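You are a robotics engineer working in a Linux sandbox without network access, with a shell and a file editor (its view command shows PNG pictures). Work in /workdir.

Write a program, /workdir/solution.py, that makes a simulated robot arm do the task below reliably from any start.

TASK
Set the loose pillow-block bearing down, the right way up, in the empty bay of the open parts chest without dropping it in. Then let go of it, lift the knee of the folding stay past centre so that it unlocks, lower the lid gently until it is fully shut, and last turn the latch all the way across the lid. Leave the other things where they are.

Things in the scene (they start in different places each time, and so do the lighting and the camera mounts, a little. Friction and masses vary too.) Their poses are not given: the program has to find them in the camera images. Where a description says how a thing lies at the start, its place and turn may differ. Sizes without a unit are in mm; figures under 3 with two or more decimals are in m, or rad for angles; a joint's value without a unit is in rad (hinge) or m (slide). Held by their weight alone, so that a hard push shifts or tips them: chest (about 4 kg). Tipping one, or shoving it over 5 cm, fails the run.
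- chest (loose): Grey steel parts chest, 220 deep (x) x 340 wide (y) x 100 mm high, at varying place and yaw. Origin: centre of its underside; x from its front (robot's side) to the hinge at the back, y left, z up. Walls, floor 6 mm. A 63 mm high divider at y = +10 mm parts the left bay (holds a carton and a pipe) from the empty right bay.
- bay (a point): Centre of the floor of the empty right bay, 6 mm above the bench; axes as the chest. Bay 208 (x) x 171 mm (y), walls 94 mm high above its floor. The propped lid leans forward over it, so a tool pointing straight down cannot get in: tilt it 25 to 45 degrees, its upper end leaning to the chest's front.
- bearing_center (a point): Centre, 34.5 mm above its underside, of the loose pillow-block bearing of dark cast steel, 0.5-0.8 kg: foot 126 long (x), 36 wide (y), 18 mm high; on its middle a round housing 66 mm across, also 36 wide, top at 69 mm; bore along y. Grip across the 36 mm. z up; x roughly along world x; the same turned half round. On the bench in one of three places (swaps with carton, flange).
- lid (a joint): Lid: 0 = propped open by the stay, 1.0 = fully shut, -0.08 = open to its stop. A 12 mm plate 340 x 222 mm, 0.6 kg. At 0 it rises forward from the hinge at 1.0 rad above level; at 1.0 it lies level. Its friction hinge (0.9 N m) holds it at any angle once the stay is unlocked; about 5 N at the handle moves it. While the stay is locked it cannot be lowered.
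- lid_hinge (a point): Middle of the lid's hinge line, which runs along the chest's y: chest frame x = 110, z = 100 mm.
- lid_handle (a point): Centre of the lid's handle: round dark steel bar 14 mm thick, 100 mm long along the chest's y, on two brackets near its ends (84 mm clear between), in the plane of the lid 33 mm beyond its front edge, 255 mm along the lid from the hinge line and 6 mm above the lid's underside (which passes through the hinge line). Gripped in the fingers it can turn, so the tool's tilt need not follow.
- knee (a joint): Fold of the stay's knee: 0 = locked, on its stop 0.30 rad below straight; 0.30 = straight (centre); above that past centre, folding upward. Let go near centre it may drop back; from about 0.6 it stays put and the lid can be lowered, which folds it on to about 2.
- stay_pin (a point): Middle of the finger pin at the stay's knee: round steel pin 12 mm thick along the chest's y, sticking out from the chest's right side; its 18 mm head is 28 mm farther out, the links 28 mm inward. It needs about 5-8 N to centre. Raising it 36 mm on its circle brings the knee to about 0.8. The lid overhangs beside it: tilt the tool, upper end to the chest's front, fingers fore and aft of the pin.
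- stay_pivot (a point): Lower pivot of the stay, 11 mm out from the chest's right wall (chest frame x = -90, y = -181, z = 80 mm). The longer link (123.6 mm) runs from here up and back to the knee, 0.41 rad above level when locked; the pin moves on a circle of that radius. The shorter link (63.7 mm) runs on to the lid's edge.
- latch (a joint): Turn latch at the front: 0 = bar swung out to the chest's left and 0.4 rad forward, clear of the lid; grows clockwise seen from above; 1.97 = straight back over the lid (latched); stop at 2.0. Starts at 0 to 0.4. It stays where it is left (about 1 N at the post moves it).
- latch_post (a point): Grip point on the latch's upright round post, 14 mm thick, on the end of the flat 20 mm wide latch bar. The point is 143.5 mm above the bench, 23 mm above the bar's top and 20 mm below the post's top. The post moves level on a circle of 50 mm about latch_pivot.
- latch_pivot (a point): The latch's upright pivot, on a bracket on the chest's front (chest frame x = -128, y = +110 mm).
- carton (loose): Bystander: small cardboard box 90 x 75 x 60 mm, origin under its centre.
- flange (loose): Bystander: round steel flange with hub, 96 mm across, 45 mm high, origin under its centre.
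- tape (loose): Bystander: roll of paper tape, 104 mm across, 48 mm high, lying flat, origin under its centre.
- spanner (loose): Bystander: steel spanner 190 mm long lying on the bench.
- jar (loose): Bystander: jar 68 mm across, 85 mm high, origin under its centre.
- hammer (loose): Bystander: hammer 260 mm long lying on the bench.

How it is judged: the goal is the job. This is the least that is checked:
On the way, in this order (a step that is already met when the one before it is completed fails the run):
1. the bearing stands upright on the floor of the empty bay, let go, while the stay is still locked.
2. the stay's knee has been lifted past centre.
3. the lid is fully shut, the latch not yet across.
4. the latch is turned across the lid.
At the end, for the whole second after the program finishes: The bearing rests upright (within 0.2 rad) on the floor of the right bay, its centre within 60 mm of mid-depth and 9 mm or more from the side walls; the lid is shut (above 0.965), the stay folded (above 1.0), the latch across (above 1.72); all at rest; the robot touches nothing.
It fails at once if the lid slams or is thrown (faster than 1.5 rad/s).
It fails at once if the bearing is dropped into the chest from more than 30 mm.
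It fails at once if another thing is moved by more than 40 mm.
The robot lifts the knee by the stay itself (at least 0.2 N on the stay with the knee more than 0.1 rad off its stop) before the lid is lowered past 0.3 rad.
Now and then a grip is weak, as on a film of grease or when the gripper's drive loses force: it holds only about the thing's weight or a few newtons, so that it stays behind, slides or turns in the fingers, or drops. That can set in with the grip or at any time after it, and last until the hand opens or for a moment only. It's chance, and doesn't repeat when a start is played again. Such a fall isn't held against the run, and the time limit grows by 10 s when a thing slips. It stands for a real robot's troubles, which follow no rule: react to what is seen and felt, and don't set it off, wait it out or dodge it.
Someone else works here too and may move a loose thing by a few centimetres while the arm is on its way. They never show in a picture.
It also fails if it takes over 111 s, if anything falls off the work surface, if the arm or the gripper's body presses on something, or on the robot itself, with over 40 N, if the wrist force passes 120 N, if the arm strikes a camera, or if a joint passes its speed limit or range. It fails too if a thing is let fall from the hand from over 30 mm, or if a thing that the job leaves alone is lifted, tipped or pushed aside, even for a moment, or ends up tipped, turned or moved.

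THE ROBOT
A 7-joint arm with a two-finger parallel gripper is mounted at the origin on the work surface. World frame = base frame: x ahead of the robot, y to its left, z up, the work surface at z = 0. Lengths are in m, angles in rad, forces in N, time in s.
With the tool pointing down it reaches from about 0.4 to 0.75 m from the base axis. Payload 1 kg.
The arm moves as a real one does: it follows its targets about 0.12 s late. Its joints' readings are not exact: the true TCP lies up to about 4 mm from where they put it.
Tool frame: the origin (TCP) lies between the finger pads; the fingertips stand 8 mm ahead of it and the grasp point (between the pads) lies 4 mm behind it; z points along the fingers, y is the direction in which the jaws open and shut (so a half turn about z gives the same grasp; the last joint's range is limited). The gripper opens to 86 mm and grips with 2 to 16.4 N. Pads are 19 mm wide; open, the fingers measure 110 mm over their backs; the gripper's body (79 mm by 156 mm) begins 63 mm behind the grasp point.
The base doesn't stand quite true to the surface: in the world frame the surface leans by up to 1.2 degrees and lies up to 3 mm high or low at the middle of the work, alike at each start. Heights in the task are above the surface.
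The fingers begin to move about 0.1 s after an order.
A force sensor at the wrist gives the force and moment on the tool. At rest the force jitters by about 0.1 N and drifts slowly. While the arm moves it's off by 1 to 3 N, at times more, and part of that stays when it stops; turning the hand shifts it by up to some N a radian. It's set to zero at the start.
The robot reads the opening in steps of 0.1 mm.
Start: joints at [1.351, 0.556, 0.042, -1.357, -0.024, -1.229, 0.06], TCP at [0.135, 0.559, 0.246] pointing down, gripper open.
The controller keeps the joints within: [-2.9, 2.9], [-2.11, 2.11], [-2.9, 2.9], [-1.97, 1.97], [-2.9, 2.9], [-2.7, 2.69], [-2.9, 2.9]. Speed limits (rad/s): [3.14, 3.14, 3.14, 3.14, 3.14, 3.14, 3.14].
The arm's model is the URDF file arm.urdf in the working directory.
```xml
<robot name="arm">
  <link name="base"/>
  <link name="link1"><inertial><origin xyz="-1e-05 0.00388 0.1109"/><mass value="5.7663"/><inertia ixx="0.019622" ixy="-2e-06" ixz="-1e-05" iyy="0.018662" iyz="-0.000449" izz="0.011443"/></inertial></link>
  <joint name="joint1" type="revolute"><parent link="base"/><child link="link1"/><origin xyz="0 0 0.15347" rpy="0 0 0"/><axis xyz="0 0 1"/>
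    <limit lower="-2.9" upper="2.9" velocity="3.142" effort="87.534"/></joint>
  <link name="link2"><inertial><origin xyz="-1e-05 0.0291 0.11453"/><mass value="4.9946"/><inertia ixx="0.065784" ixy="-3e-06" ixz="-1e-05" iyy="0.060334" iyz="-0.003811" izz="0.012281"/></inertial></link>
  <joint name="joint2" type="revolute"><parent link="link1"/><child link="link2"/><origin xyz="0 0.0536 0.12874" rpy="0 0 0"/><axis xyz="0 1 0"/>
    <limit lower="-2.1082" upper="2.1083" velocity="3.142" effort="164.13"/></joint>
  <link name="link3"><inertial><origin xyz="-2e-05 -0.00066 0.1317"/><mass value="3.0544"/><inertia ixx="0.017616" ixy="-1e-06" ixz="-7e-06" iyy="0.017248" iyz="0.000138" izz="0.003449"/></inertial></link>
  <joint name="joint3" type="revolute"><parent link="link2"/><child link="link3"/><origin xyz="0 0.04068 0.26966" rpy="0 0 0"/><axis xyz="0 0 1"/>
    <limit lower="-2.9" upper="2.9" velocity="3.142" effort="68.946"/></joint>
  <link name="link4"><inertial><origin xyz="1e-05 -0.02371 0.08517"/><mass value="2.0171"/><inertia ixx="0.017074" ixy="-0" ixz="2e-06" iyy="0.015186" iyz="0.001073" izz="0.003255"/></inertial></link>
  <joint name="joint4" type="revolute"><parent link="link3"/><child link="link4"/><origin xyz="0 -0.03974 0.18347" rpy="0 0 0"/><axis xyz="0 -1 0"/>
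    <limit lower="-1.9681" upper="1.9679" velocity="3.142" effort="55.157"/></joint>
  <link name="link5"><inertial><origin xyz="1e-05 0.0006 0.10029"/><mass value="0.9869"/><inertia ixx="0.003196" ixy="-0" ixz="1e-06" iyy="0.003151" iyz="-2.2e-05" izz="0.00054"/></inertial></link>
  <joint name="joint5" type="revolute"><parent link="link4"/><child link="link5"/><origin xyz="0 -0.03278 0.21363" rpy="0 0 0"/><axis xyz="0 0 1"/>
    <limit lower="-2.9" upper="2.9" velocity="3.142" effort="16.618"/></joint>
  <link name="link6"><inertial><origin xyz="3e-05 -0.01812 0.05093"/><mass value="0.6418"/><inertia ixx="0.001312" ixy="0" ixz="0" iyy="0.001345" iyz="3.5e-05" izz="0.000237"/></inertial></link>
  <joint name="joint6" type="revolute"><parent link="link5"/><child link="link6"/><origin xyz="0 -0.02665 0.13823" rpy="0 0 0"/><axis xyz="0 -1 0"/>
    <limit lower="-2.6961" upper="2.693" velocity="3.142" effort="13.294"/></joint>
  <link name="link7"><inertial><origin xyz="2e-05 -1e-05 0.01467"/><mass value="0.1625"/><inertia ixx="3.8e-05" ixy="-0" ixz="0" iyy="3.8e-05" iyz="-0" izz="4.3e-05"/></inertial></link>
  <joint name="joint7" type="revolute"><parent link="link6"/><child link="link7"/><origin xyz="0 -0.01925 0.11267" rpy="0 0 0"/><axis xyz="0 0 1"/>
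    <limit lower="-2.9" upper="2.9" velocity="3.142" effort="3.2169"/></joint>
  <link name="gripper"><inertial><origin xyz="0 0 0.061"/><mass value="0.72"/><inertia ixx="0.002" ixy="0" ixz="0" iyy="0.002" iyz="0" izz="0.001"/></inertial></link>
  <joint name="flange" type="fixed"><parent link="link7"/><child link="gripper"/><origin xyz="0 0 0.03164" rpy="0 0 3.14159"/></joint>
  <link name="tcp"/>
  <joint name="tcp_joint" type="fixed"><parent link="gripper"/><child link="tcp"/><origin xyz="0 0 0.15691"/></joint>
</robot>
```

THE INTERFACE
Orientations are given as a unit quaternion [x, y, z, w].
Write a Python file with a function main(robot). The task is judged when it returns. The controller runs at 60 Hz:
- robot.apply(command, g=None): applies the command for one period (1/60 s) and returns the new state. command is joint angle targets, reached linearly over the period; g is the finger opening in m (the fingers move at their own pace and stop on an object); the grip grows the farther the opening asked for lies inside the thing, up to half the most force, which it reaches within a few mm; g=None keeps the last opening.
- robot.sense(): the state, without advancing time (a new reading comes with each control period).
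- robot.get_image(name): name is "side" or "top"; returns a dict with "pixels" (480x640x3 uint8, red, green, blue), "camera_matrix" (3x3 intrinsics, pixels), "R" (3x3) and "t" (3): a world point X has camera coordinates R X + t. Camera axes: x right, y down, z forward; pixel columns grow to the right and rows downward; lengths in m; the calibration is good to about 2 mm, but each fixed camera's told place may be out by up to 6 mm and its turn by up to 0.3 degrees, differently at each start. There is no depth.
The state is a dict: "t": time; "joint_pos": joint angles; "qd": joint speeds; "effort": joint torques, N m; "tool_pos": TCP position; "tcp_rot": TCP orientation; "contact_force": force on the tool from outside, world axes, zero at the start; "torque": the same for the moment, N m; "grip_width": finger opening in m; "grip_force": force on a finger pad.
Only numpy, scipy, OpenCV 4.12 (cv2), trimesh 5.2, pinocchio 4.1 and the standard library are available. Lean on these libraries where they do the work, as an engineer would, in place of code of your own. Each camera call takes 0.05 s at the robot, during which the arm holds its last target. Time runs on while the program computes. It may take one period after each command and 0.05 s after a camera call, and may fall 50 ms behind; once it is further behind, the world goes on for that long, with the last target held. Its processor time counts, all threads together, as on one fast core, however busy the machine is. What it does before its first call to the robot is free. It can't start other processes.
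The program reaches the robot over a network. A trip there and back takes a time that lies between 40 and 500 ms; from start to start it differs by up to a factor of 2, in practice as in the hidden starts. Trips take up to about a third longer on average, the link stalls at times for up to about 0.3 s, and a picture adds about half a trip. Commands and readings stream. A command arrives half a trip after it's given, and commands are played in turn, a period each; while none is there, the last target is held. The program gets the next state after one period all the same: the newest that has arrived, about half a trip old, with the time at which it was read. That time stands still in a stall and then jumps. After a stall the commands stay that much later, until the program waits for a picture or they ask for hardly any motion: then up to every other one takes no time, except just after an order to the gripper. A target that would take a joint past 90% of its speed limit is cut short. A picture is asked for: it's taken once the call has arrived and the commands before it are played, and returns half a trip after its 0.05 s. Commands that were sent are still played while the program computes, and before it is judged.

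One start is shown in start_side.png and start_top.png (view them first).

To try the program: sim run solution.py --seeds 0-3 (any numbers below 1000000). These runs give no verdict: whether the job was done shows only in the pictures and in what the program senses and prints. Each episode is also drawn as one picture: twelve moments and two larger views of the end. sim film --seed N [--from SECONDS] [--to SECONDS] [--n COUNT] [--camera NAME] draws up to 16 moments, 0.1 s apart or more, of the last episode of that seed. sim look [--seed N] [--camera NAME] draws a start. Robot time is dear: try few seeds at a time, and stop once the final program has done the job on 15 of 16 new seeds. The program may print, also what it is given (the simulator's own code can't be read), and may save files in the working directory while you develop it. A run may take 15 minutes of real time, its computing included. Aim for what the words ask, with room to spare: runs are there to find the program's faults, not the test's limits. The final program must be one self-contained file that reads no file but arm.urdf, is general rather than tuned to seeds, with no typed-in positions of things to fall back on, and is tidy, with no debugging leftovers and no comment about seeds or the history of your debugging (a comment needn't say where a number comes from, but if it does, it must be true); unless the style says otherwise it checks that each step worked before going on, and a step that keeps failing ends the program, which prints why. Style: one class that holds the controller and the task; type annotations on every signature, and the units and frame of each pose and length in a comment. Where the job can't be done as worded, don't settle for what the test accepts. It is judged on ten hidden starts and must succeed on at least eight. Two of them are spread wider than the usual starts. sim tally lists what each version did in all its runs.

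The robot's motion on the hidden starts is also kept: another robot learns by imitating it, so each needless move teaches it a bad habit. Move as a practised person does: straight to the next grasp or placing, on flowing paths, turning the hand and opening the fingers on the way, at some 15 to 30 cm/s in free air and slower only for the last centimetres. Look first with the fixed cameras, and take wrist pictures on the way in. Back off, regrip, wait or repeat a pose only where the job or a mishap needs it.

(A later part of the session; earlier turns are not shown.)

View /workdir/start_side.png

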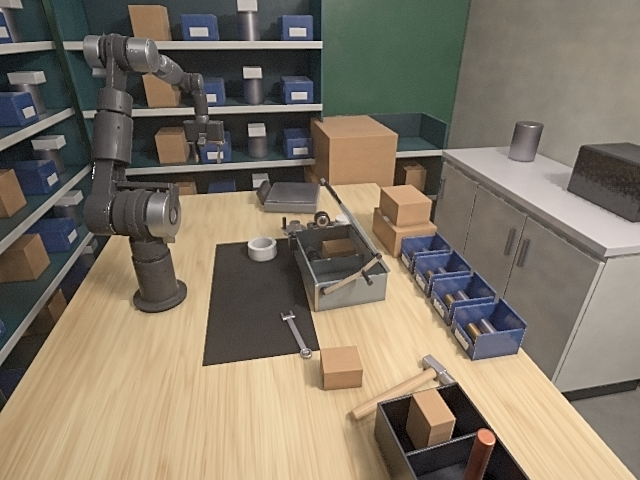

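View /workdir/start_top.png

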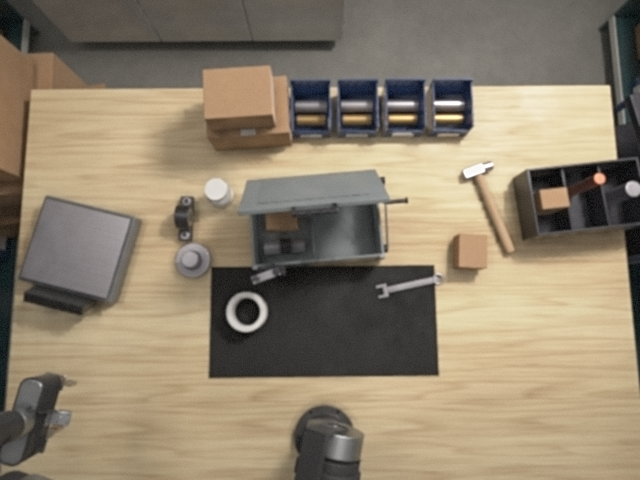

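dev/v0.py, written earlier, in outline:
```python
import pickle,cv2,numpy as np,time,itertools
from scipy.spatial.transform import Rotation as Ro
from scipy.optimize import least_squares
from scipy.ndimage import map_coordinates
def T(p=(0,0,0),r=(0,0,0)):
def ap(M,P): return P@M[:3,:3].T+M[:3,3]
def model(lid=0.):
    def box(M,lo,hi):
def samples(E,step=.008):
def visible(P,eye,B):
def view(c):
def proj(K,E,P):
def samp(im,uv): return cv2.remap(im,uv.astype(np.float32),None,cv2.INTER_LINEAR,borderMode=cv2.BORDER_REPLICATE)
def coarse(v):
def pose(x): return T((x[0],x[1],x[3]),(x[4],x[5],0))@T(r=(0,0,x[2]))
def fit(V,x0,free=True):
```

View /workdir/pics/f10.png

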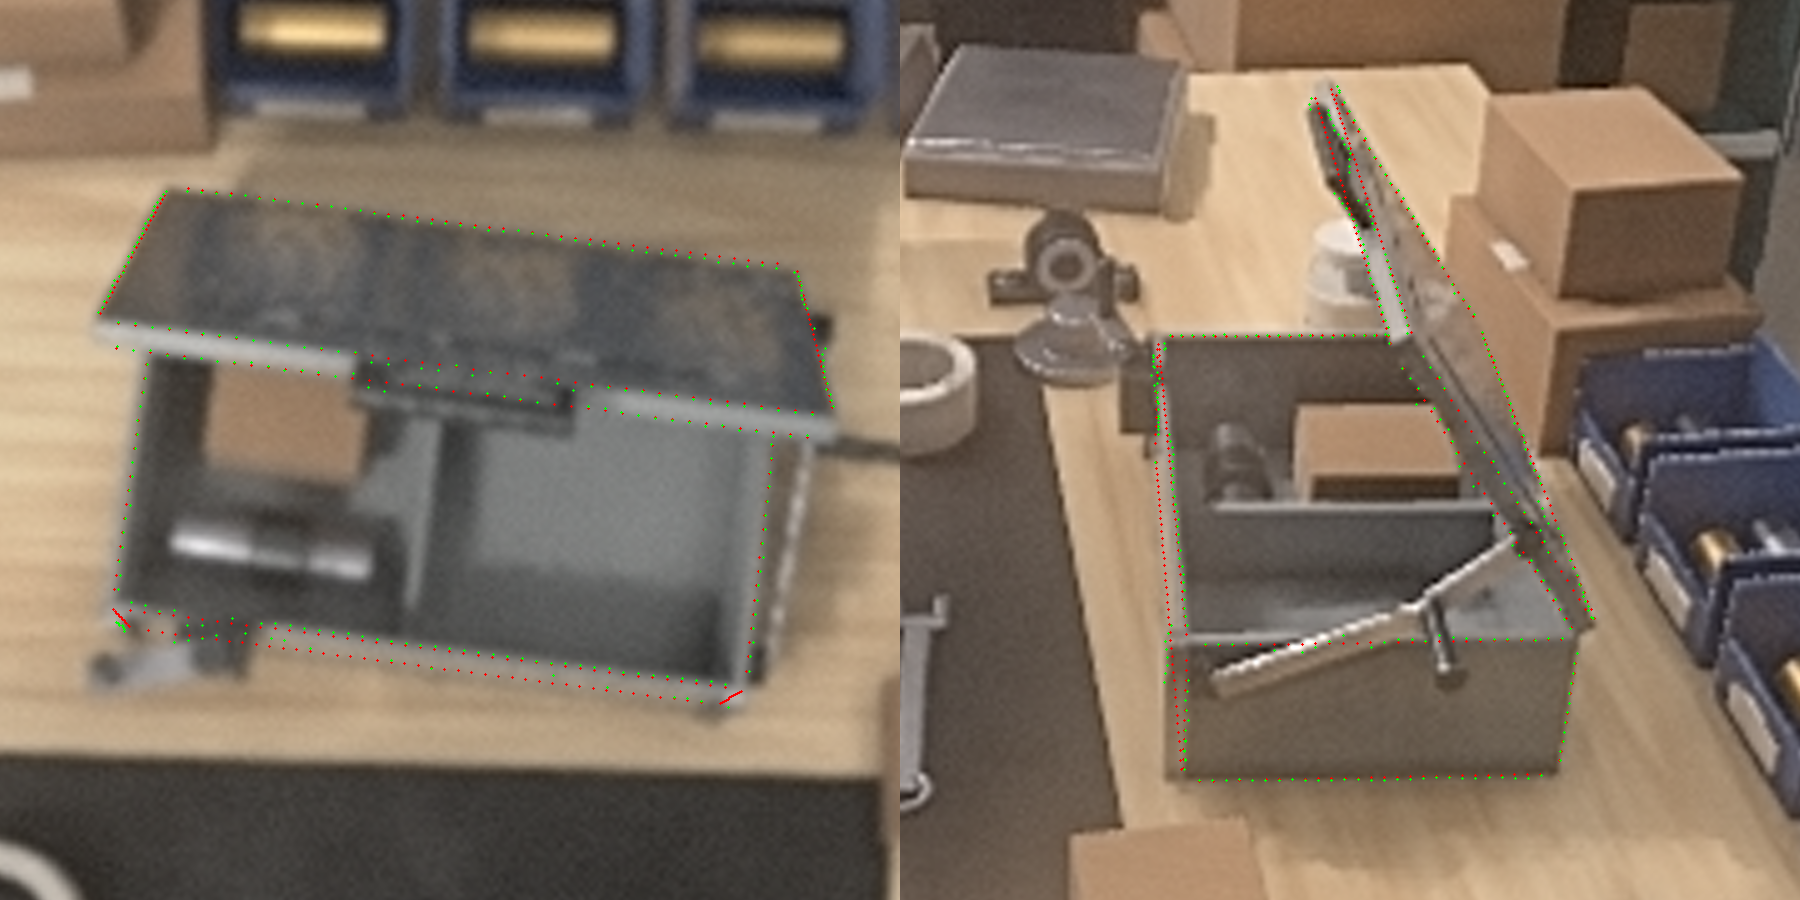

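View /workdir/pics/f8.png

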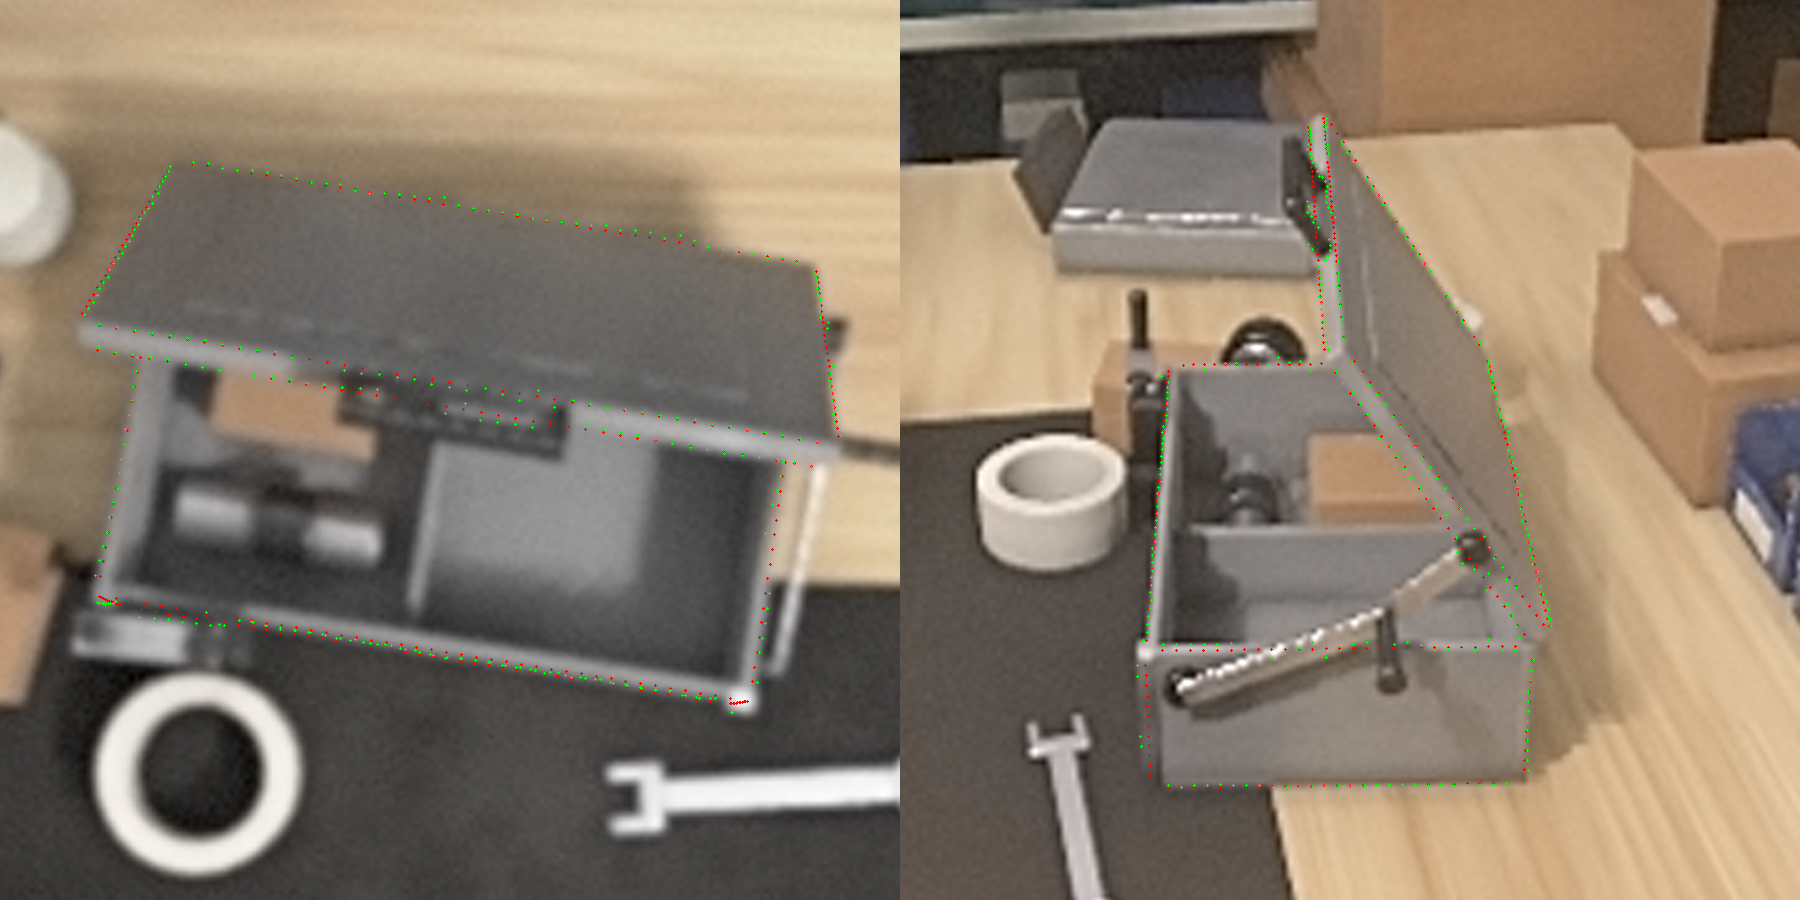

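```bash
cd /workdir; cat > dev/reach.py <<'E'
import numpy as np,pinocchio as pin
from scipy.optimize import minimize
from scipy.spatial.transform import Rotation as Ro
np.set_printoptions(precision=2,suppress=True,linewidth=170)
m=pin.buildModelFromUrdf('arm.urdf');d=m.createData();f=m.getFrameId('tcp')
def fk(q): pin.framesForwardKinematics(m,d,q);return d.oMf[f].copy()
def tool(p,yaw,tilt,spin): return pin.SE3((Ro.from_euler('ZY',[yaw,-tilt])*Ro.from_euler('X',np.pi)*Ro.from_euler('Z',spin)).as_matrix(),np.array(p,float))
rng=np.random.default_rng(0)
def best(Tg,q3=None):
    out=[]
    for s in (-1.2,0,1.2):
        q0=np.array([np.arctan2(Tg.translation[1],Tg.translation[0])-s*.6,.7,s,-1.8,0,-.5,0])
        b=[(-2.85,2.85),(-2,2),(-2.85,2.85),(-2.8,0),(-2.85,2.85),(-2.6,2.6),(-2.85,2.85)]
        if s==0:b[2]=(0,0)
        r=minimize(lambda q:-q[3],q0,bounds=b,constraints={'type':'eq','fun':lambda q:pin.log6(fk(q).actInv(Tg)).vector},method='SLSQP')
        print('   ',r.success,r.x,'elbow',(fk(r.x),d.oMi[4].translation)[1])
for x in (.5,.56,.62):
  for y in (-.06,):
    for t in (25,35):
        print('bay',x,y,t);best(tool((x+.02,y,.05),0,np.radians(t),0))
print(fk(np.array([0,.556,0,-1.357,0,-1.229,0])))
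E
python dev/reach.py
```

```text
bay 0.5 -0.06 25
    True [ 0.49  1.37 -1.33 -1.83  1.89 -1.2  -1.45] elbow [0.34 0.28 0.41]
    True [-0.1   0.62  0.   -2.18 -0.39  0.11  0.3 ] elbow [0.27 0.03 0.65]
    True [ 0.49  1.37 -1.33 -1.83  1.89 -1.2  -1.45] elbow [0.34 0.28 0.41]
bay 0.5 -0.06 35
    True [ 0.52  1.61 -1.32 -2.21 -0.78  1.5   1.36] elbow [0.35 0.3  0.3 ]
    True [-0.1   0.66  0.   -2.29 -0.15  0.42  0.05] elbow [0.28 0.03 0.64]
    True [ 0.52  1.61 -1.32 -2.21 -0.78  1.5   1.36] elbow [0.35 0.3  0.3 ]
bay 0.56 -0.06 25
    True [ 0.47  1.4  -1.33 -1.66  1.85 -1.17 -1.29] elbow [0.36 0.27 0.4 ]
    True [-0.08  0.69  0.   -1.91  0.33 -0.11 -0.4 ] elbow [0.29 0.03 0.63]
    True [ 0.47  1.4  -1.33 -1.66  1.85 -1.17 -1.29] elbow [0.35 0.27 0.4 ]
bay 0.56 -0.06 35
    True [-0.4   0.65  0.39 -2.1   0.66  0.23 -0.85] elbow [ 0.28 -0.06  0.63]
    True [-0.09  0.7   0.   -2.12 -0.18  0.29  0.1 ] elbow [0.3  0.03 0.63]
    True [-0.4   0.65  0.39 -2.1   0.66  0.23 -0.85] elbow [ 0.28 -0.06  0.63]
bay 0.62 -0.06 25
    True [ 0.42  1.43 -1.34 -1.47  1.81 -1.15 -1.14] elbow [0.37 0.26 0.38]
    True [-0.07  0.76  0.   -1.75  0.15 -0.2  -0.21] elbow [0.32 0.03 0.61]
    True [ 0.42  1.43 -1.34 -1.47  1.81 -1.15 -1.14] elbow [0.37 0.26 0.38]
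bay 0.62 -0.06 35
    True [-0.3   0.72  0.22 -1.84  1.26  0.04 -1.45] elbow [ 0.31 -0.04  0.62]
    True [-0.08  0.76  0.   -1.95 -0.26  0.18  0.19] elbow [0.32 0.03 0.61]
    True [-0.3   0.72  0.22 -1.84  1.26  0.04 -1.45] elbow [ 0.31 -0.04  0.62]
  R =
           1  2.65359e-06 -0.000407346
 2.65359e-06           -1            0
-0.000407346 -1.08093e-09           -1
  p = 0.570494 -0.02414 0.247795
```

```bash
cd /workdir; cat > dev/t1.py <<'E'
import numpy as np,pinocchio as pin,pickle
from scipy.spatial.transform import Rotation as Ro
np.set_printoptions(precision=3,suppress=True,linewidth=170)
def main(robot):
    s=robot.sense();q=s['joint_pos'].copy();log=[];ims=[]
    def go(q1,T,g=None):
        nonlocal q
        for k in range(1,int(T*60)+1):
            u=k/int(T*60);u=u**3*(10-15*u+6*u*u);c=q+(q1-q)*u;log.append((c,g,robot.apply(c,g)))
        q=np.array(q1,float)
    def snap():
        go(q,.5);ims.append((robot.get_image('side'),robot.get_image('top'),robot.sense()))
    a=np.array([-1.1,.55,0,-1.15,0,-1.44,-.9])
    b=q.copy();b[1]=.3;b[3]=-1.1
    go(b,1);b[0]=-1.1;go(b,3);go(a,1.5);snap()
    a[6]=.67;go(a,1.5,0.04);snap()
    a[6]=2.24;go(a,1.5,0.0);snap()
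    go(a,1.5,0.086)
    pickle.dump((log,ims),open('/workdir/data/t1.pkl','wb'))
E
sim run dev/t1.py --seeds 0; cat > dev/t1v.py <<'E'
import pickle,cv2,numpy as np
np.set_printoptions(precision=3,suppress=True,linewidth=170)
log,ims=pickle.load(open('data/t1.pkl','rb'))
o=[]
for c,_,s in ims:
    X=c['camera_matrix']@(c['R']@s['tool_pos']+c['t']);u=(X[:2]/X[2]).astype(int);print(u,s['tool_pos'],s['tcp_rot'])
    im=cv2.copyMakeBorder(c['pixels'][:,:,::-1],200,200,200,200,0);u+=200
    o.append(cv2.resize(im[u[1]-170:u[1]+30,u[0]-80:u[0]+80],None,fx=4,fy=4,interpolation=cv2.INTER_CUBIC))
cv2.imwrite('pics/g.png',np.hstack(o))
for k,(c,g,s) in enumerate(log):
    if k%12==0:print(k,round(s['t'],3),g,round(s['grip_width'],4),round(s['grip_force'],1),s['contact_force'],s['torque'],(c-s['joint_pos']))
E
python dev/t1v.py
```

View /workdir/pics/g.png

```text
seed 0: ran (14.57 s)
  peaks (forces smoothed over 0.04 s; joint_speed as a share of its limit): {'wrist_N': 1.8, 'joint_speed': 0.61}
seed 0 drawn, picture: /workdir/pics/film_13_0.png
1 run
[218 321] [ 0.244 -0.533  0.322] [ 0.995 -0.1    0.     0.001]
[218 321] [ 0.244 -0.533  0.322] [-0.633  0.774 -0.001 -0.   ]
[218 321] [ 0.244 -0.533  0.322] [ 0.099  0.995 -0.001  0.   ]
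0 0.0 None 0.0856 0.0 [0. 0. 0.] [-0.001 -0.001 -0.002] [ 0. -0.  0.  0.  0.  0.  0.]
12 0.142 None 0.0856 0.0 [-0.093  0.101  0.084] [ 0.006  0.013 -0.003] [-0.    -0.018 -0.     0.018 -0.    -0.     0.   ]
24 0.325 None 0.0856 0.0 [-0.213  0.06  -0.416] [-0.035  0.02  -0.001] [-0.    -0.084 -0.     0.084 -0.     0.     0.   ]
36 0.533 None 0.0856 0.0 [-0.673  1.036 -4.319] [-0.065  0.03  -0.005] [-0.    -0.134 -0.     0.134 -0.001  0.001  0.   ]
48 0.717 None 0.0856 0.0 [-2.318 -1.49   0.64 ] [-0.113  0.045 -0.   ] [-0.    -0.118  0.     0.12  -0.     0.002  0.   ]
60 0.95 None 0.0856 0.0 [-1.238 -1.555  0.659] [-0.207  0.07  -0.005] [-0.001 -0.029  0.001  0.033  0.     0.003  0.   ]
72 1.142 None 0.0856 0.0 [-0.123  0.084  1.921] [-0.255  0.069  0.002] [-0.009  0.001  0.001  0.002 -0.     0.003  0.   ]
84 1.325 None 0.0856 0.0 [-1.26   0.183  1.063] [-0.257  0.109  0.02 ] [-0.051  0.001  0.     0.002 -0.001  0.001  0.   ]
96 1.558 None 0.0856 0.0 [-1.738  0.668  1.612] [-0.254  0.138  0.029] [-0.12   0.001 -0.     0.001 -0.001  0.     0.   ]
108 1.742 None 0.0856 0.0 [-0.136  0.743  1.457] [-0.24   0.12   0.005] [-0.213  0.001  0.     0.    -0.001  0.     0.   ]
120 1.95 None 0.0856 0.0 [2.616 0.012 0.038] [-0.211  0.154  0.011] [-0.293  0.    -0.     0.    -0.001 -0.     0.   ]
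132 2.142 None 0.0856 0.0 [-1.961  2.51   1.903] [-0.181  0.167  0.001] [-0.373  0.    -0.     0.    -0.001 -0.     0.   ]
144 2.342 None 0.0856 0.0 [2.487 2.45  1.53 ] [-0.14   0.166 -0.021] [-0.422 -0.    -0.     0.    -0.001 -0.001  0.   ]
156 2.508 None 0.0856 0.0 [-0.24  -2.651 -1.502] [-0.104  0.159 -0.033] [-0.492 -0.     0.     0.    -0.    -0.001  0.   ]
168 2.75 None 0.0856 0.0 [ 5.225  1.392 -2.575] [-0.083  0.161 -0.063] [-0.419 -0.     0.     0.    -0.    -0.001  0.   ]
180 2.942 None 0.0856 0.0 [ 4.687 -1.627  0.219] [-0.083  0.164 -0.106] [-0.392 -0.001  0.001  0.     0.    -0.001 -0.   ]
192 3.142 None 0.0856 0.0 [ 1.892 -3.6    1.611] [-0.046  0.191 -0.102] [-0.336 -0.001  0.001  0.     0.    -0.001 -0.   ]
204 3.317 None 0.0856 0.0 [ 4.046 -8.81   0.742] [ 0.015  0.17  -0.088] [-0.278 -0.     0.001  0.     0.    -0.001 -0.   ]
216 3.542 None 0.0856 0.0 [ 1.787 -5.308 -2.331] [ 0.058  0.18  -0.093] [-0.158 -0.     0.001  0.     0.    -0.001  0.   ]
228 3.75 None 0.0856 0.0 [ 0.024 -4.539  0.91 ] [ 0.091  0.176 -0.092] [-0.07  -0.     0.001  0.     0.    -0.     0.   ]
240 3.95 None 0.0856 0.0 [ 0.002 -3.72   0.571] [ 0.111  0.162 -0.084] [-0.016  0.     0.001  0.     0.    -0.    -0.   ]
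252 4.15 None 0.0856 0.0 [ 0.405 -4.323  1.014] [ 0.116  0.128 -0.069] [-0.001  0.006 -0.001 -0.001  0.    -0.005 -0.023]
264 4.317 None 0.0856 0.0 [ 0.695 -3.968  1.071] [ 0.127  0.108 -0.054] [-0.001  0.034 -0.006 -0.007  0.003 -0.029 -0.123]
276 4.542 None 0.0856 0.0 [ 1.647 -2.785  0.436] [ 0.106  0.09  -0.058] [-0.001  0.066 -0.014 -0.017  0.007 -0.053 -0.234]
288 4.717 None 0.0856 0.0 [ 0.353 -4.931  1.125] [ 0.069  0.074 -0.054] [-0.001  0.092 -0.022 -0.026  0.01  -0.077 -0.34 ]
300 4.95 None 0.0856 0.0 [ 2.161 -3.44   0.798] [ 0.014  0.027 -0.042] [-0.001  0.082 -0.02  -0.024  0.009 -0.07  -0.303]
312 5.15 None 0.0856 0.0 [-1.454 -4.37  -2.396] [-0.037 -0.007 -0.034] [-0.001  0.057 -0.017 -0.019  0.007 -0.051 -0.215]
324 5.342 None 0.0856 0.0 [ 1.755 -2.846 -0.046] [-0.061 -0.035 -0.023] [-0.001  0.026 -0.011 -0.013  0.004 -0.026 -0.098]
336 5.542 None 0.0856 0.0 [ 1.868 -2.653  0.585] [-0.104 -0.076 -0.028] [-0.001  0.004 -0.008 -0.009  0.002 -0.008 -0.017]
348 5.742 None 0.0856 0.0 [ 1.991 -2.941  0.405] [-0.092 -0.059 -0.018] [-0.     0.001 -0.002 -0.004  0.001 -0.002 -0.001]
360 6.5 0.04 0.0856 0.0 [ 1.828 -2.452 -0.079] [-0.096 -0.072 -0.028] [ 0.  0. -0. -0.  0. -0.  0.]
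372 6.708 0.04 0.0856 0.0 [ 1.774 -2.504 -0.136] [-0.091 -0.07  -0.029] [ 0.     0.     0.    -0.     0.    -0.     0.038]
384 6.908 0.04 0.0644 0.0 [ 1.373 -2.25   0.4  ] [-0.095 -0.069 -0.02 ] [ 0.    -0.    -0.    -0.     0.    -0.     0.195]
396 7.1 0.04 0.041 0.0 [ 2.037 -2.532  0.784] [-0.102 -0.062 -0.022] [ 0.   0.  -0.   0.  -0.  -0.   0.4]
408 7.308 0.04 0.04 0.0 [ 1.721 -3.063  0.244] [-0.132 -0.055 -0.03 ] [ 0.     0.    -0.    -0.     0.    -0.     0.511]
420 7.508 0.04 0.04 0.0 [ 0.408 -3.733 -0.332] [-0.147 -0.033 -0.038] [ 0.    -0.    -0.    -0.     0.    -0.     0.496]
432 7.708 0.04 0.04 0.0 [-0.234 -3.264 -0.143] [-0.166 -0.007 -0.05 ] [ 0.     0.     0.    -0.     0.    -0.     0.353]
444 7.908 0.04 0.04 0.0 [-0.841 -2.989  1.079] [-0.169  0.019 -0.048] [ 0.    -0.     0.    -0.     0.    -0.     0.153]
456 8.1 None 0.04 0.0 [-0.702 -4.396  0.346] [-0.166  0.03  -0.04 ] [ 0.     0.     0.    -0.     0.    -0.     0.029]
468 8.283 None 0.04 0.0 [-0.817 -4.552 -0.081] [-0.175  0.045 -0.038] [ 0.    -0.    -0.    -0.     0.    -0.     0.003]
480 9.05 0.0 0.04 0.0 [-0.929 -4.645  0.039] [-0.177  0.038 -0.04 ] [ 0.  0. -0.  0.  0. -0.  0.]
492 9.258 0.0 0.04 0.0 [-0.984 -4.603  0.087] [-0.173  0.038 -0.039] [ 0.    -0.     0.    -0.     0.    -0.     0.038]
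504 9.442 0.0 0.0217 0.0 [-1.12  -4.343  0.671] [-0.169  0.044 -0.039] [ 0.    -0.    -0.    -0.     0.    -0.     0.196]
516 9.65 0.0 0.0005 0.0 [-0.37  -5.227  0.225] [-0.174  0.052 -0.035] [ 0.   -0.   -0.    0.    0.   -0.    0.41]
528 9.85 0.0 0.0005 0.0 [-1.947 -4.347  0.645] [-0.16   0.062 -0.035] [ 0.    -0.    -0.    -0.     0.    -0.     0.575]
540 10.05 0.0 0.0005 0.0 [-2.425 -2.255 -0.589] [-0.138  0.095 -0.032] [ 0.     0.    -0.     0.     0.    -0.     0.574]
552 10.25 0.0 0.0005 0.0 [-4.625 -2.387  0.018] [-0.115  0.108 -0.026] [ 0.     0.     0.    -0.     0.     0.     0.423]
564 10.425 0.0 0.0005 0.0 [-2.553 -2.298  0.174] [-0.088  0.111 -0.022] [ 0.    -0.     0.    -0.     0.     0.     0.228]
576 10.642 None 0.0005 0.0 [-2.428 -3.199  0.045] [-0.07   0.115 -0.02 ] [ 0.    -0.     0.     0.     0.     0.     0.043]
588 10.842 None 0.0005 0.0 [-2.888 -2.063 -0.138] [-0.068  0.116 -0.011] [ 0.    -0.     0.     0.     0.     0.     0.003]
600 11.633 0.086 0.0005 0.0 [-2.947 -1.916  0.152] [-0.065  0.117 -0.021] [ 0. -0.  0. -0.  0.  0. -0.]
612 11.833 0.086 0.0005 0.0 [-2.896 -1.856  0.008] [-0.07   0.12  -0.018] [ 0. -0. -0.  0.  0.  0. -0.]
624 12.042 0.086 0.0262 0.0 [-2.876 -1.913 -0.036] [-0.066  0.107 -0.015] [ 0.    -0.    -0.    -0.    -0.001  0.    -0.   ]
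636 12.233 0.086 0.0608 0.0 [-2.851 -1.78   0.039] [-0.066  0.122 -0.018] [ 0.    -0.    -0.     0.    -0.001  0.    -0.   ]
648 12.433 0.086 0.0847 0.0 [-3.011 -1.754  0.08 ] [-0.07   0.123 -0.013] [ 0.    -0.    -0.     0.    -0.001  0.    -0.   ]
660 12.617 0.086 0.0855 0.0 [-2.831 -1.844  0.071] [-0.063  0.113 -0.017] [ 0.    -0.     0.    -0.    -0.001  0.    -0.   ]
672 12.825 0.086 0.0856 0.0 [-2.825 -1.79  -0.003] [-0.069  0.111 -0.016] [ 0.    -0.     0.     0.    -0.001  0.    -0.   ]
684 13.017 0.086 0.0856 0.0 [-2.717 -1.859  0.014] [-0.069  0.116 -0.015] [ 0.    -0.     0.     0.    -0.001  0.    -0.   ]
```

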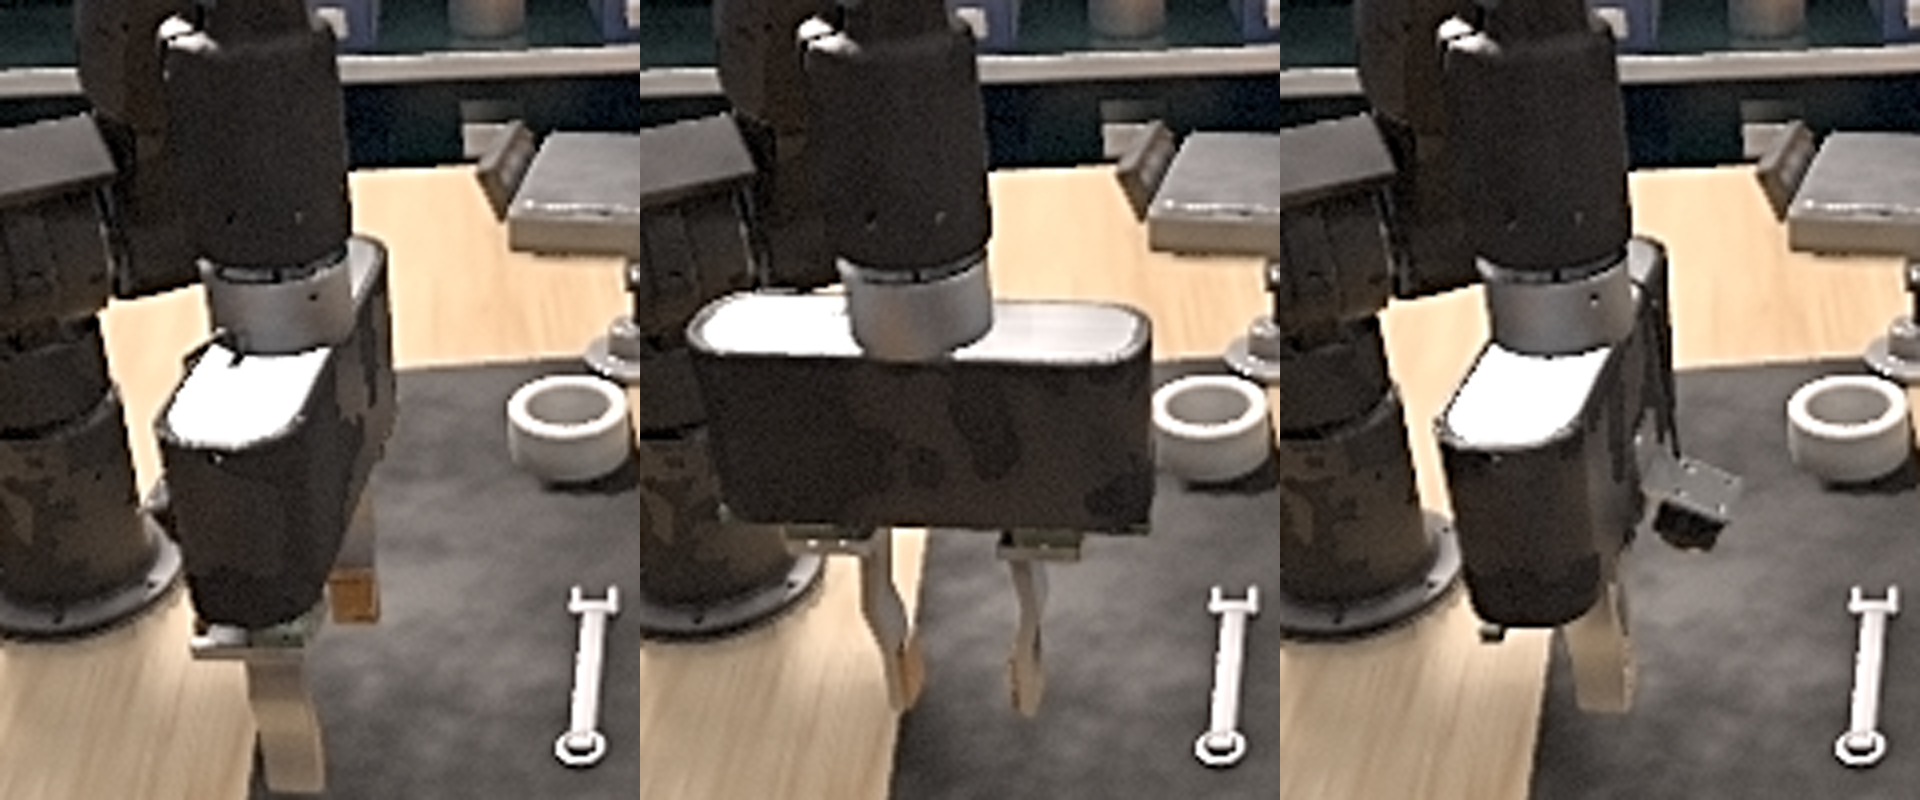

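```bash
cd /workdir; cat > dev/t1w.py <<'E'
import pickle,cv2,numpy as np,sys
sys.path.insert(0,'dev');from v0 import *
log,ims=pickle.load(open('data/t1.pkl','rb'))
rows=[]
for ci in (0,1):
  o=[]
  for I in ims:
    c=I[ci];s=I[2];v=view(c);M=T(s['tool_pos'],Ro.from_quat(s['tcp_rot']).as_rotvec())
    im=cv2.resize(cv2.copyMakeBorder(c['pixels'][:,:,::-1],200,200,200,200,0),None,fx=4,fy=4,interpolation=cv2.INTER_CUBIC)
    pr=lambda P:((proj(v['K'],v['E']@M,P)+200.5)*4).astype(int)
    for lo,hi,col in (((-.027,-.078,-.14),(.027,.078,-.067),(0,0,255)),((-.072,-.018,-.09),(-.035,.018,-.06),(0,255,0)),((-.0095,-s['grip_width']/2,-.016),(.0095,s['grip_width']/2,.008),(255,0,0))):
        C=pr(np.array(list(itertools.product(*zip(lo,hi)))))
        for i in range(8):
            for b in (1,2,4):
                if not i&b: cv2.line(im,tuple(C[i]),tuple(C[i|b]),col,1)
    u=pr(np.array([0,0,-.08]));o.append(im[u[1]-280:u[1]+280,u[0]-300:u[0]+300])
  rows.append(np.hstack(o))
cv2.imwrite('pics/g.png',np.vstack(rows))
E
python dev/t1w.py
cat > dev/reach.py <<'E'
import numpy as np,pinocchio as pin
from scipy.spatial.transform import Rotation as Ro
np.set_printoptions(precision=2,suppress=True,linewidth=190)
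m=pin.buildModelFromUrdf('arm.urdf');d=m.createData();f=m.getFrameId('tcp')
def fk(q): pin.framesForwardKinematics(m,d,q);return d.oMf[f].copy()
def tool(p,yaw,tilt,spin): return pin.SE3((Ro.from_euler('ZYZ',[yaw,-np.radians(tilt),spin])*Ro.from_euler('X',np.pi)).as_matrix(),np.array(p,float))
def ik(Tg,q,q3):
    q=q.copy();q[2]=q3;F=[0,1,3,4,5,6]
    for i in range(30):
        e=pin.log6(fk(q).actInv(Tg)).vector
        if np.abs(e).max()<1e-5:break
        J=pin.computeFrameJacobian(m,d,q,f)[:,F];dq=np.linalg.solve(J.T@J+1e-5*np.eye(6),J.T@e);q[F]+=dq*min(1,.2/np.abs(dq).max())
    return q
q0=np.array([1.351,.556,.042,-1.357,-.024,-1.229,.06])
for cx,cy,yaw in ((.50,0,0),(.5,.15,-.2),(.5,-.13,.2),(.58,0,0),(.63,-.13,-.2)):
  C=lambda p:Ro.from_euler('z',yaw).apply(p)+(cx,cy,0)
  K=[('pickL',((.5,.33,.05),0,25,0)),('front',(C((-.19,.1,.22)),yaw,25,0)),('front2',(C((-.12,-.06,.17)),yaw,25,0)),('entry',(C((-.025,-.06,.17)),yaw,25,0)),('bay',(C((.025,-.06,.05)),yaw,25,0)),('pin',(C((.023,-.209,.13)),yaw,25,1.57)),('hand',(C((-.023,0,.318)),yaw,20,1.57)),('shut',(C((-.145,0,.106)),yaw,-10,1.57)),('latch',(C((-.128,.16,.1435)),yaw,0,1.57)),('latch2',(C((-.078,.11,.1435)),yaw,0,0)),('pickR',((.48,-.3,.05),0,25,0))]
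  for q3 in (-.5,-.9,-1.3):
    q=q0;prev=fk(q);p3=q[2];out=''
    for n,a in K:
        Tg=tool(*a)
        for u in np.linspace(0,1,20):q=ik(pin.SE3.Interpolate(prev,Tg,u),q,p3+(q3-p3)*u)
        prev=Tg;p3=q3;out+=f' {n}:{q[3]:.2f},{q[4]:.1f},{q[5]:.1f},{q[6]:.1f}'
    print((cx,cy,yaw),q3,out)
E
python dev/reach.py
```

View /workdir/pics/g.png

```text
(0.5, 0, 0) -0.5  pickL:-1.70,0.3,-0.3,0.6 front:-2.41,-0.6,-0.5,1.2 front2:-2.23,0.7,-0.3,-0.8 entry:-1.99,0.7,-0.4,-0.8 bay:-1.90,1.4,-0.4,-1.4 pin:-1.74,1.0,-0.6,-2.8 hand:-1.74,0.1,-0.8,-1.6 shut:-1.92,0.4,-0.9,-1.9 latch:-1.89,0.3,-0.8,-1.4 latch2:-1.79,0.4,-0.8,-0.0 pickR:-1.72,1.3,-0.7,-1.7
(0.5, 0, 0) -0.9  pickL:-1.57,1.1,-0.5,-0.0 front:-2.35,-0.5,-0.4,1.1 front2:-2.14,1.1,-0.5,-1.2 entry:-1.90,1.1,-0.6,-1.1 bay:-1.84,1.6,-0.7,-1.5 pin:-1.67,1.3,-0.9,-3.0 hand:-1.66,0.4,-0.9,-1.9 shut:-1.83,0.7,-1.0,-2.2 latch:-1.79,0.7,-1.0,-1.8 latch2:-1.70,0.7,-1.0,-0.3 pickR:-1.66,1.5,-1.0,-1.8
(0.5, 0, 0) -1.3  pickL:-1.53,1.5,-0.9,-0.2 front:-2.20,0.7,-0.5,-0.0 front2:-2.11,1.5,-0.9,-1.5 entry:-1.87,1.5,-1.0,-1.3 bay:-1.82,1.9,-1.2,-1.4 pin:-1.64,1.6,-1.2,-3.1 hand:-1.59,0.9,-1.1,-2.2 shut:-1.78,1.1,-1.3,-2.5 latch:-1.74,1.1,-1.3,-2.1 latch2:-1.65,1.1,-1.3,-0.6 pickR:-1.64,1.8,-1.4,-1.8
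(0.5, 0.15, -0.2) -0.5  pickL:-1.70,0.3,-0.3,0.6 front:-2.00,-0.4,-0.7,1.5 front2:-2.33,-0.6,-0.3,1.3 entry:-2.07,-0.1,-0.3,0.6 bay:-1.92,0.9,-0.2,-0.3 pin:-2.01,0.8,-0.3,-2.2 hand:-1.66,-0.1,-0.9,-0.9 shut:-1.80,0.5,-0.9,-1.4 latch:-1.52,0.4,-1.0,-1.0 latch2:-1.52,0.4,-1.0,0.5 pickR:-1.72,1.3,-0.7,-1.7
(0.5, 0.15, -0.2) -0.9  pickL:-1.57,1.1,-0.5,-0.0 front:-1.89,0.1,-0.6,1.0 front2:-2.15,0.5,-0.3,0.3 entry:-1.92,0.8,-0.4,-0.1 bay:-1.84,1.5,-0.5,-0.7 pin:-1.93,1.3,-0.5,-2.6 hand:-1.57,0.3,-0.9,-1.2 shut:-1.72,0.8,-1.1,-1.6 latch:-1.43,0.8,-1.1,-1.2 latch2:-1.44,0.8,-1.1,0.2 pickR:-1.66,1.5,-1.0,-1.8
(0.5, 0.15, -0.2) -1.3  pickL:-1.53,1.5,-0.9,-0.2 front:-1.79,0.8,-0.8,0.4 front2:-2.06,1.2,-0.7,-0.4 entry:-1.86,1.3,-0.8,-0.5 bay:-1.81,1.7,-0.9,-0.8 pin:-1.89,1.6,-1.0,-2.7 hand:-1.50,0.8,-1.1,-1.5 shut:-1.67,1.2,-1.4,-1.9 latch:-1.38,1.2,-1.4,-1.4 latch2:-1.39,1.2,-1.4,-0.0 pickR:-1.64,1.8,-1.4,-1.8
(0.5, -0.13, 0.2) -0.5  pickL:-1.70,0.3,-0.3,0.6 front:-2.32,0.4,-0.5,-0.8 front2:-1.95,0.9,-0.7,-1.6 entry:-1.78,0.9,-0.7,-1.4 bay:-1.72,1.3,-0.7,-1.7 pin:-1.36,1.0,-0.9,-3.0 hand:-1.62,0.4,-1.0,-2.4 shut:-1.85,0.3,-0.9,-2.3 latch:-2.06,0.3,-0.7,-2.0 latch2:-1.89,0.3,-0.8,-0.6 pickR:-1.72,1.3,-0.7,-1.7
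(0.5, -0.13, 0.2) -0.9  pickL:-1.57,1.1,-0.5,-0.0 front:-2.27,0.4,-0.5,-0.8 front2:-1.88,1.2,-1.0,-1.8 entry:-1.71,1.2,-1.0,-1.6 bay:-1.66,1.6,-1.0,-1.8 pin:-1.29,1.3,-1.1,-3.2 hand:-1.54,0.7,-1.1,-2.6 shut:-1.75,0.7,-1.0,-2.7 latch:-1.97,0.7,-0.9,-2.4 latch2:-1.80,0.7,-1.0,-0.9 pickR:-1.66,1.5,-1.0,-1.8
(0.5, -0.13, 0.2) -1.3  pickL:-1.53,1.5,-0.9,-0.2 front:-2.19,1.0,-0.7,-1.4 front2:-1.85,1.5,-1.3,-2.0 entry:-1.67,1.5,-1.3,-1.7 bay:-1.64,1.8,-1.4,-1.8 pin:-1.27,1.7,-1.4,-3.2 hand:-1.50,1.1,-1.3,-2.8 shut:-1.70,1.1,-1.3,-3.0 latch:-1.91,1.1,-1.2,-2.7 latch2:-1.75,1.1,-1.3,-1.2 pickR:-1.64,1.8,-1.4,-1.8
(0.58, 0, 0) -0.5  pickL:-1.70,0.3,-0.3,0.6 front:-2.21,-0.3,-0.4,0.7 front2:-2.03,0.7,-0.4,-0.8 entry:-1.77,0.7,-0.5,-0.7 bay:-1.67,1.2,-0.4,-1.1 pin:-1.52,0.9,-0.7,-2.6 hand:-1.52,0.3,-0.9,-1.7 shut:-1.68,0.4,-1.0,-1.9 latch:-1.66,0.4,-0.9,-1.5 latch2:-1.55,0.4,-1.0,-0.1 pickR:-1.72,1.3,-0.7,-1.7
(0.58, 0, 0) -0.9  pickL:-1.57,1.1,-0.5,-0.0 front:-2.09,0.3,-0.4,0.1 front2:-1.94,1.1,-0.6,-1.1 entry:-1.69,1.1,-0.7,-1.0 bay:-1.60,1.5,-0.7,-1.2 pin:-1.45,1.3,-0.9,-2.8 hand:-1.43,0.6,-1.0,-2.0 shut:-1.59,0.8,-1.2,-2.2 latch:-1.57,0.8,-1.1,-1.8 latch2:-1.46,0.8,-1.1,-0.3 pickR:-1.66,1.5,-1.0,-1.8
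(0.58, 0, 0) -1.3  pickL:-1.53,1.5,-0.9,-0.2 front:-2.00,1.1,-0.7,-0.6 front2:-1.91,1.5,-1.0,-1.3 entry:-1.65,1.5,-1.1,-1.2 bay:-1.58,1.8,-1.1,-1.2 pin:-1.42,1.6,-1.2,-2.9 hand:-1.37,1.0,-1.2,-2.2 shut:-1.54,1.1,-1.4,-2.4 latch:-1.52,1.1,-1.3,-2.0 latch2:-1.42,1.2,-1.4,-0.6 pickR:-1.64,1.8,-1.4,-1.8
(0.63, -0.13, -0.2) -0.5  pickL:-1.70,0.3,-0.3,0.6 front:-2.03,0.0,-0.4,0.3 front2:-1.86,0.7,-0.5,-0.7 entry:-1.58,0.7,-0.6,-0.6 bay:-1.47,1.0,-0.5,-0.8 pin:-1.32,0.8,-0.7,-2.5 hand:-1.31,0.3,-1.0,-1.8 shut:-1.47,0.4,-1.1,-1.8 latch:-1.47,0.4,-1.0,-1.5 latch2:-1.34,0.4,-1.1,-0.1 pickR:-1.72,1.3,-0.7,-1.7
(0.63, -0.13, -0.2) -0.9  pickL:-1.57,1.1,-0.5,-0.0 front:-1.92,0.6,-0.5,-0.2 front2:-1.77,1.1,-0.7,-1.0 entry:-1.50,1.1,-0.8,-0.9 bay:-1.40,1.4,-0.8,-1.0 pin:-1.25,1.2,-1.0,-2.7 hand:-1.23,0.7,-1.1,-2.0 shut:-1.38,0.8,-1.3,-2.1 latch:-1.38,0.8,-1.2,-1.8 latch2:-1.26,0.8,-1.2,-0.3 pickR:-1.66,1.5,-1.0,-1.8
(0.63, -0.13, -0.2) -1.3  pickL:-1.53,1.5,-0.9,-0.2 front:-1.85,1.2,-0.8,-0.7 front2:-1.74,1.5,-1.1,-1.2 entry:-1.46,1.5,-1.1,-1.0 bay:-1.38,1.8,-1.1,-1.1 pin:-1.22,1.6,-1.2,-2.7 hand:-1.18,1.1,-1.3,-2.2 shut:-1.33,1.1,-1.5,-2.3 latch:-1.34,1.2,-1.4,-2.0 latch2:-1.21,1.2,-1.4,-0.5 pickR:-1.64,1.8,-1.4,-1.8
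```

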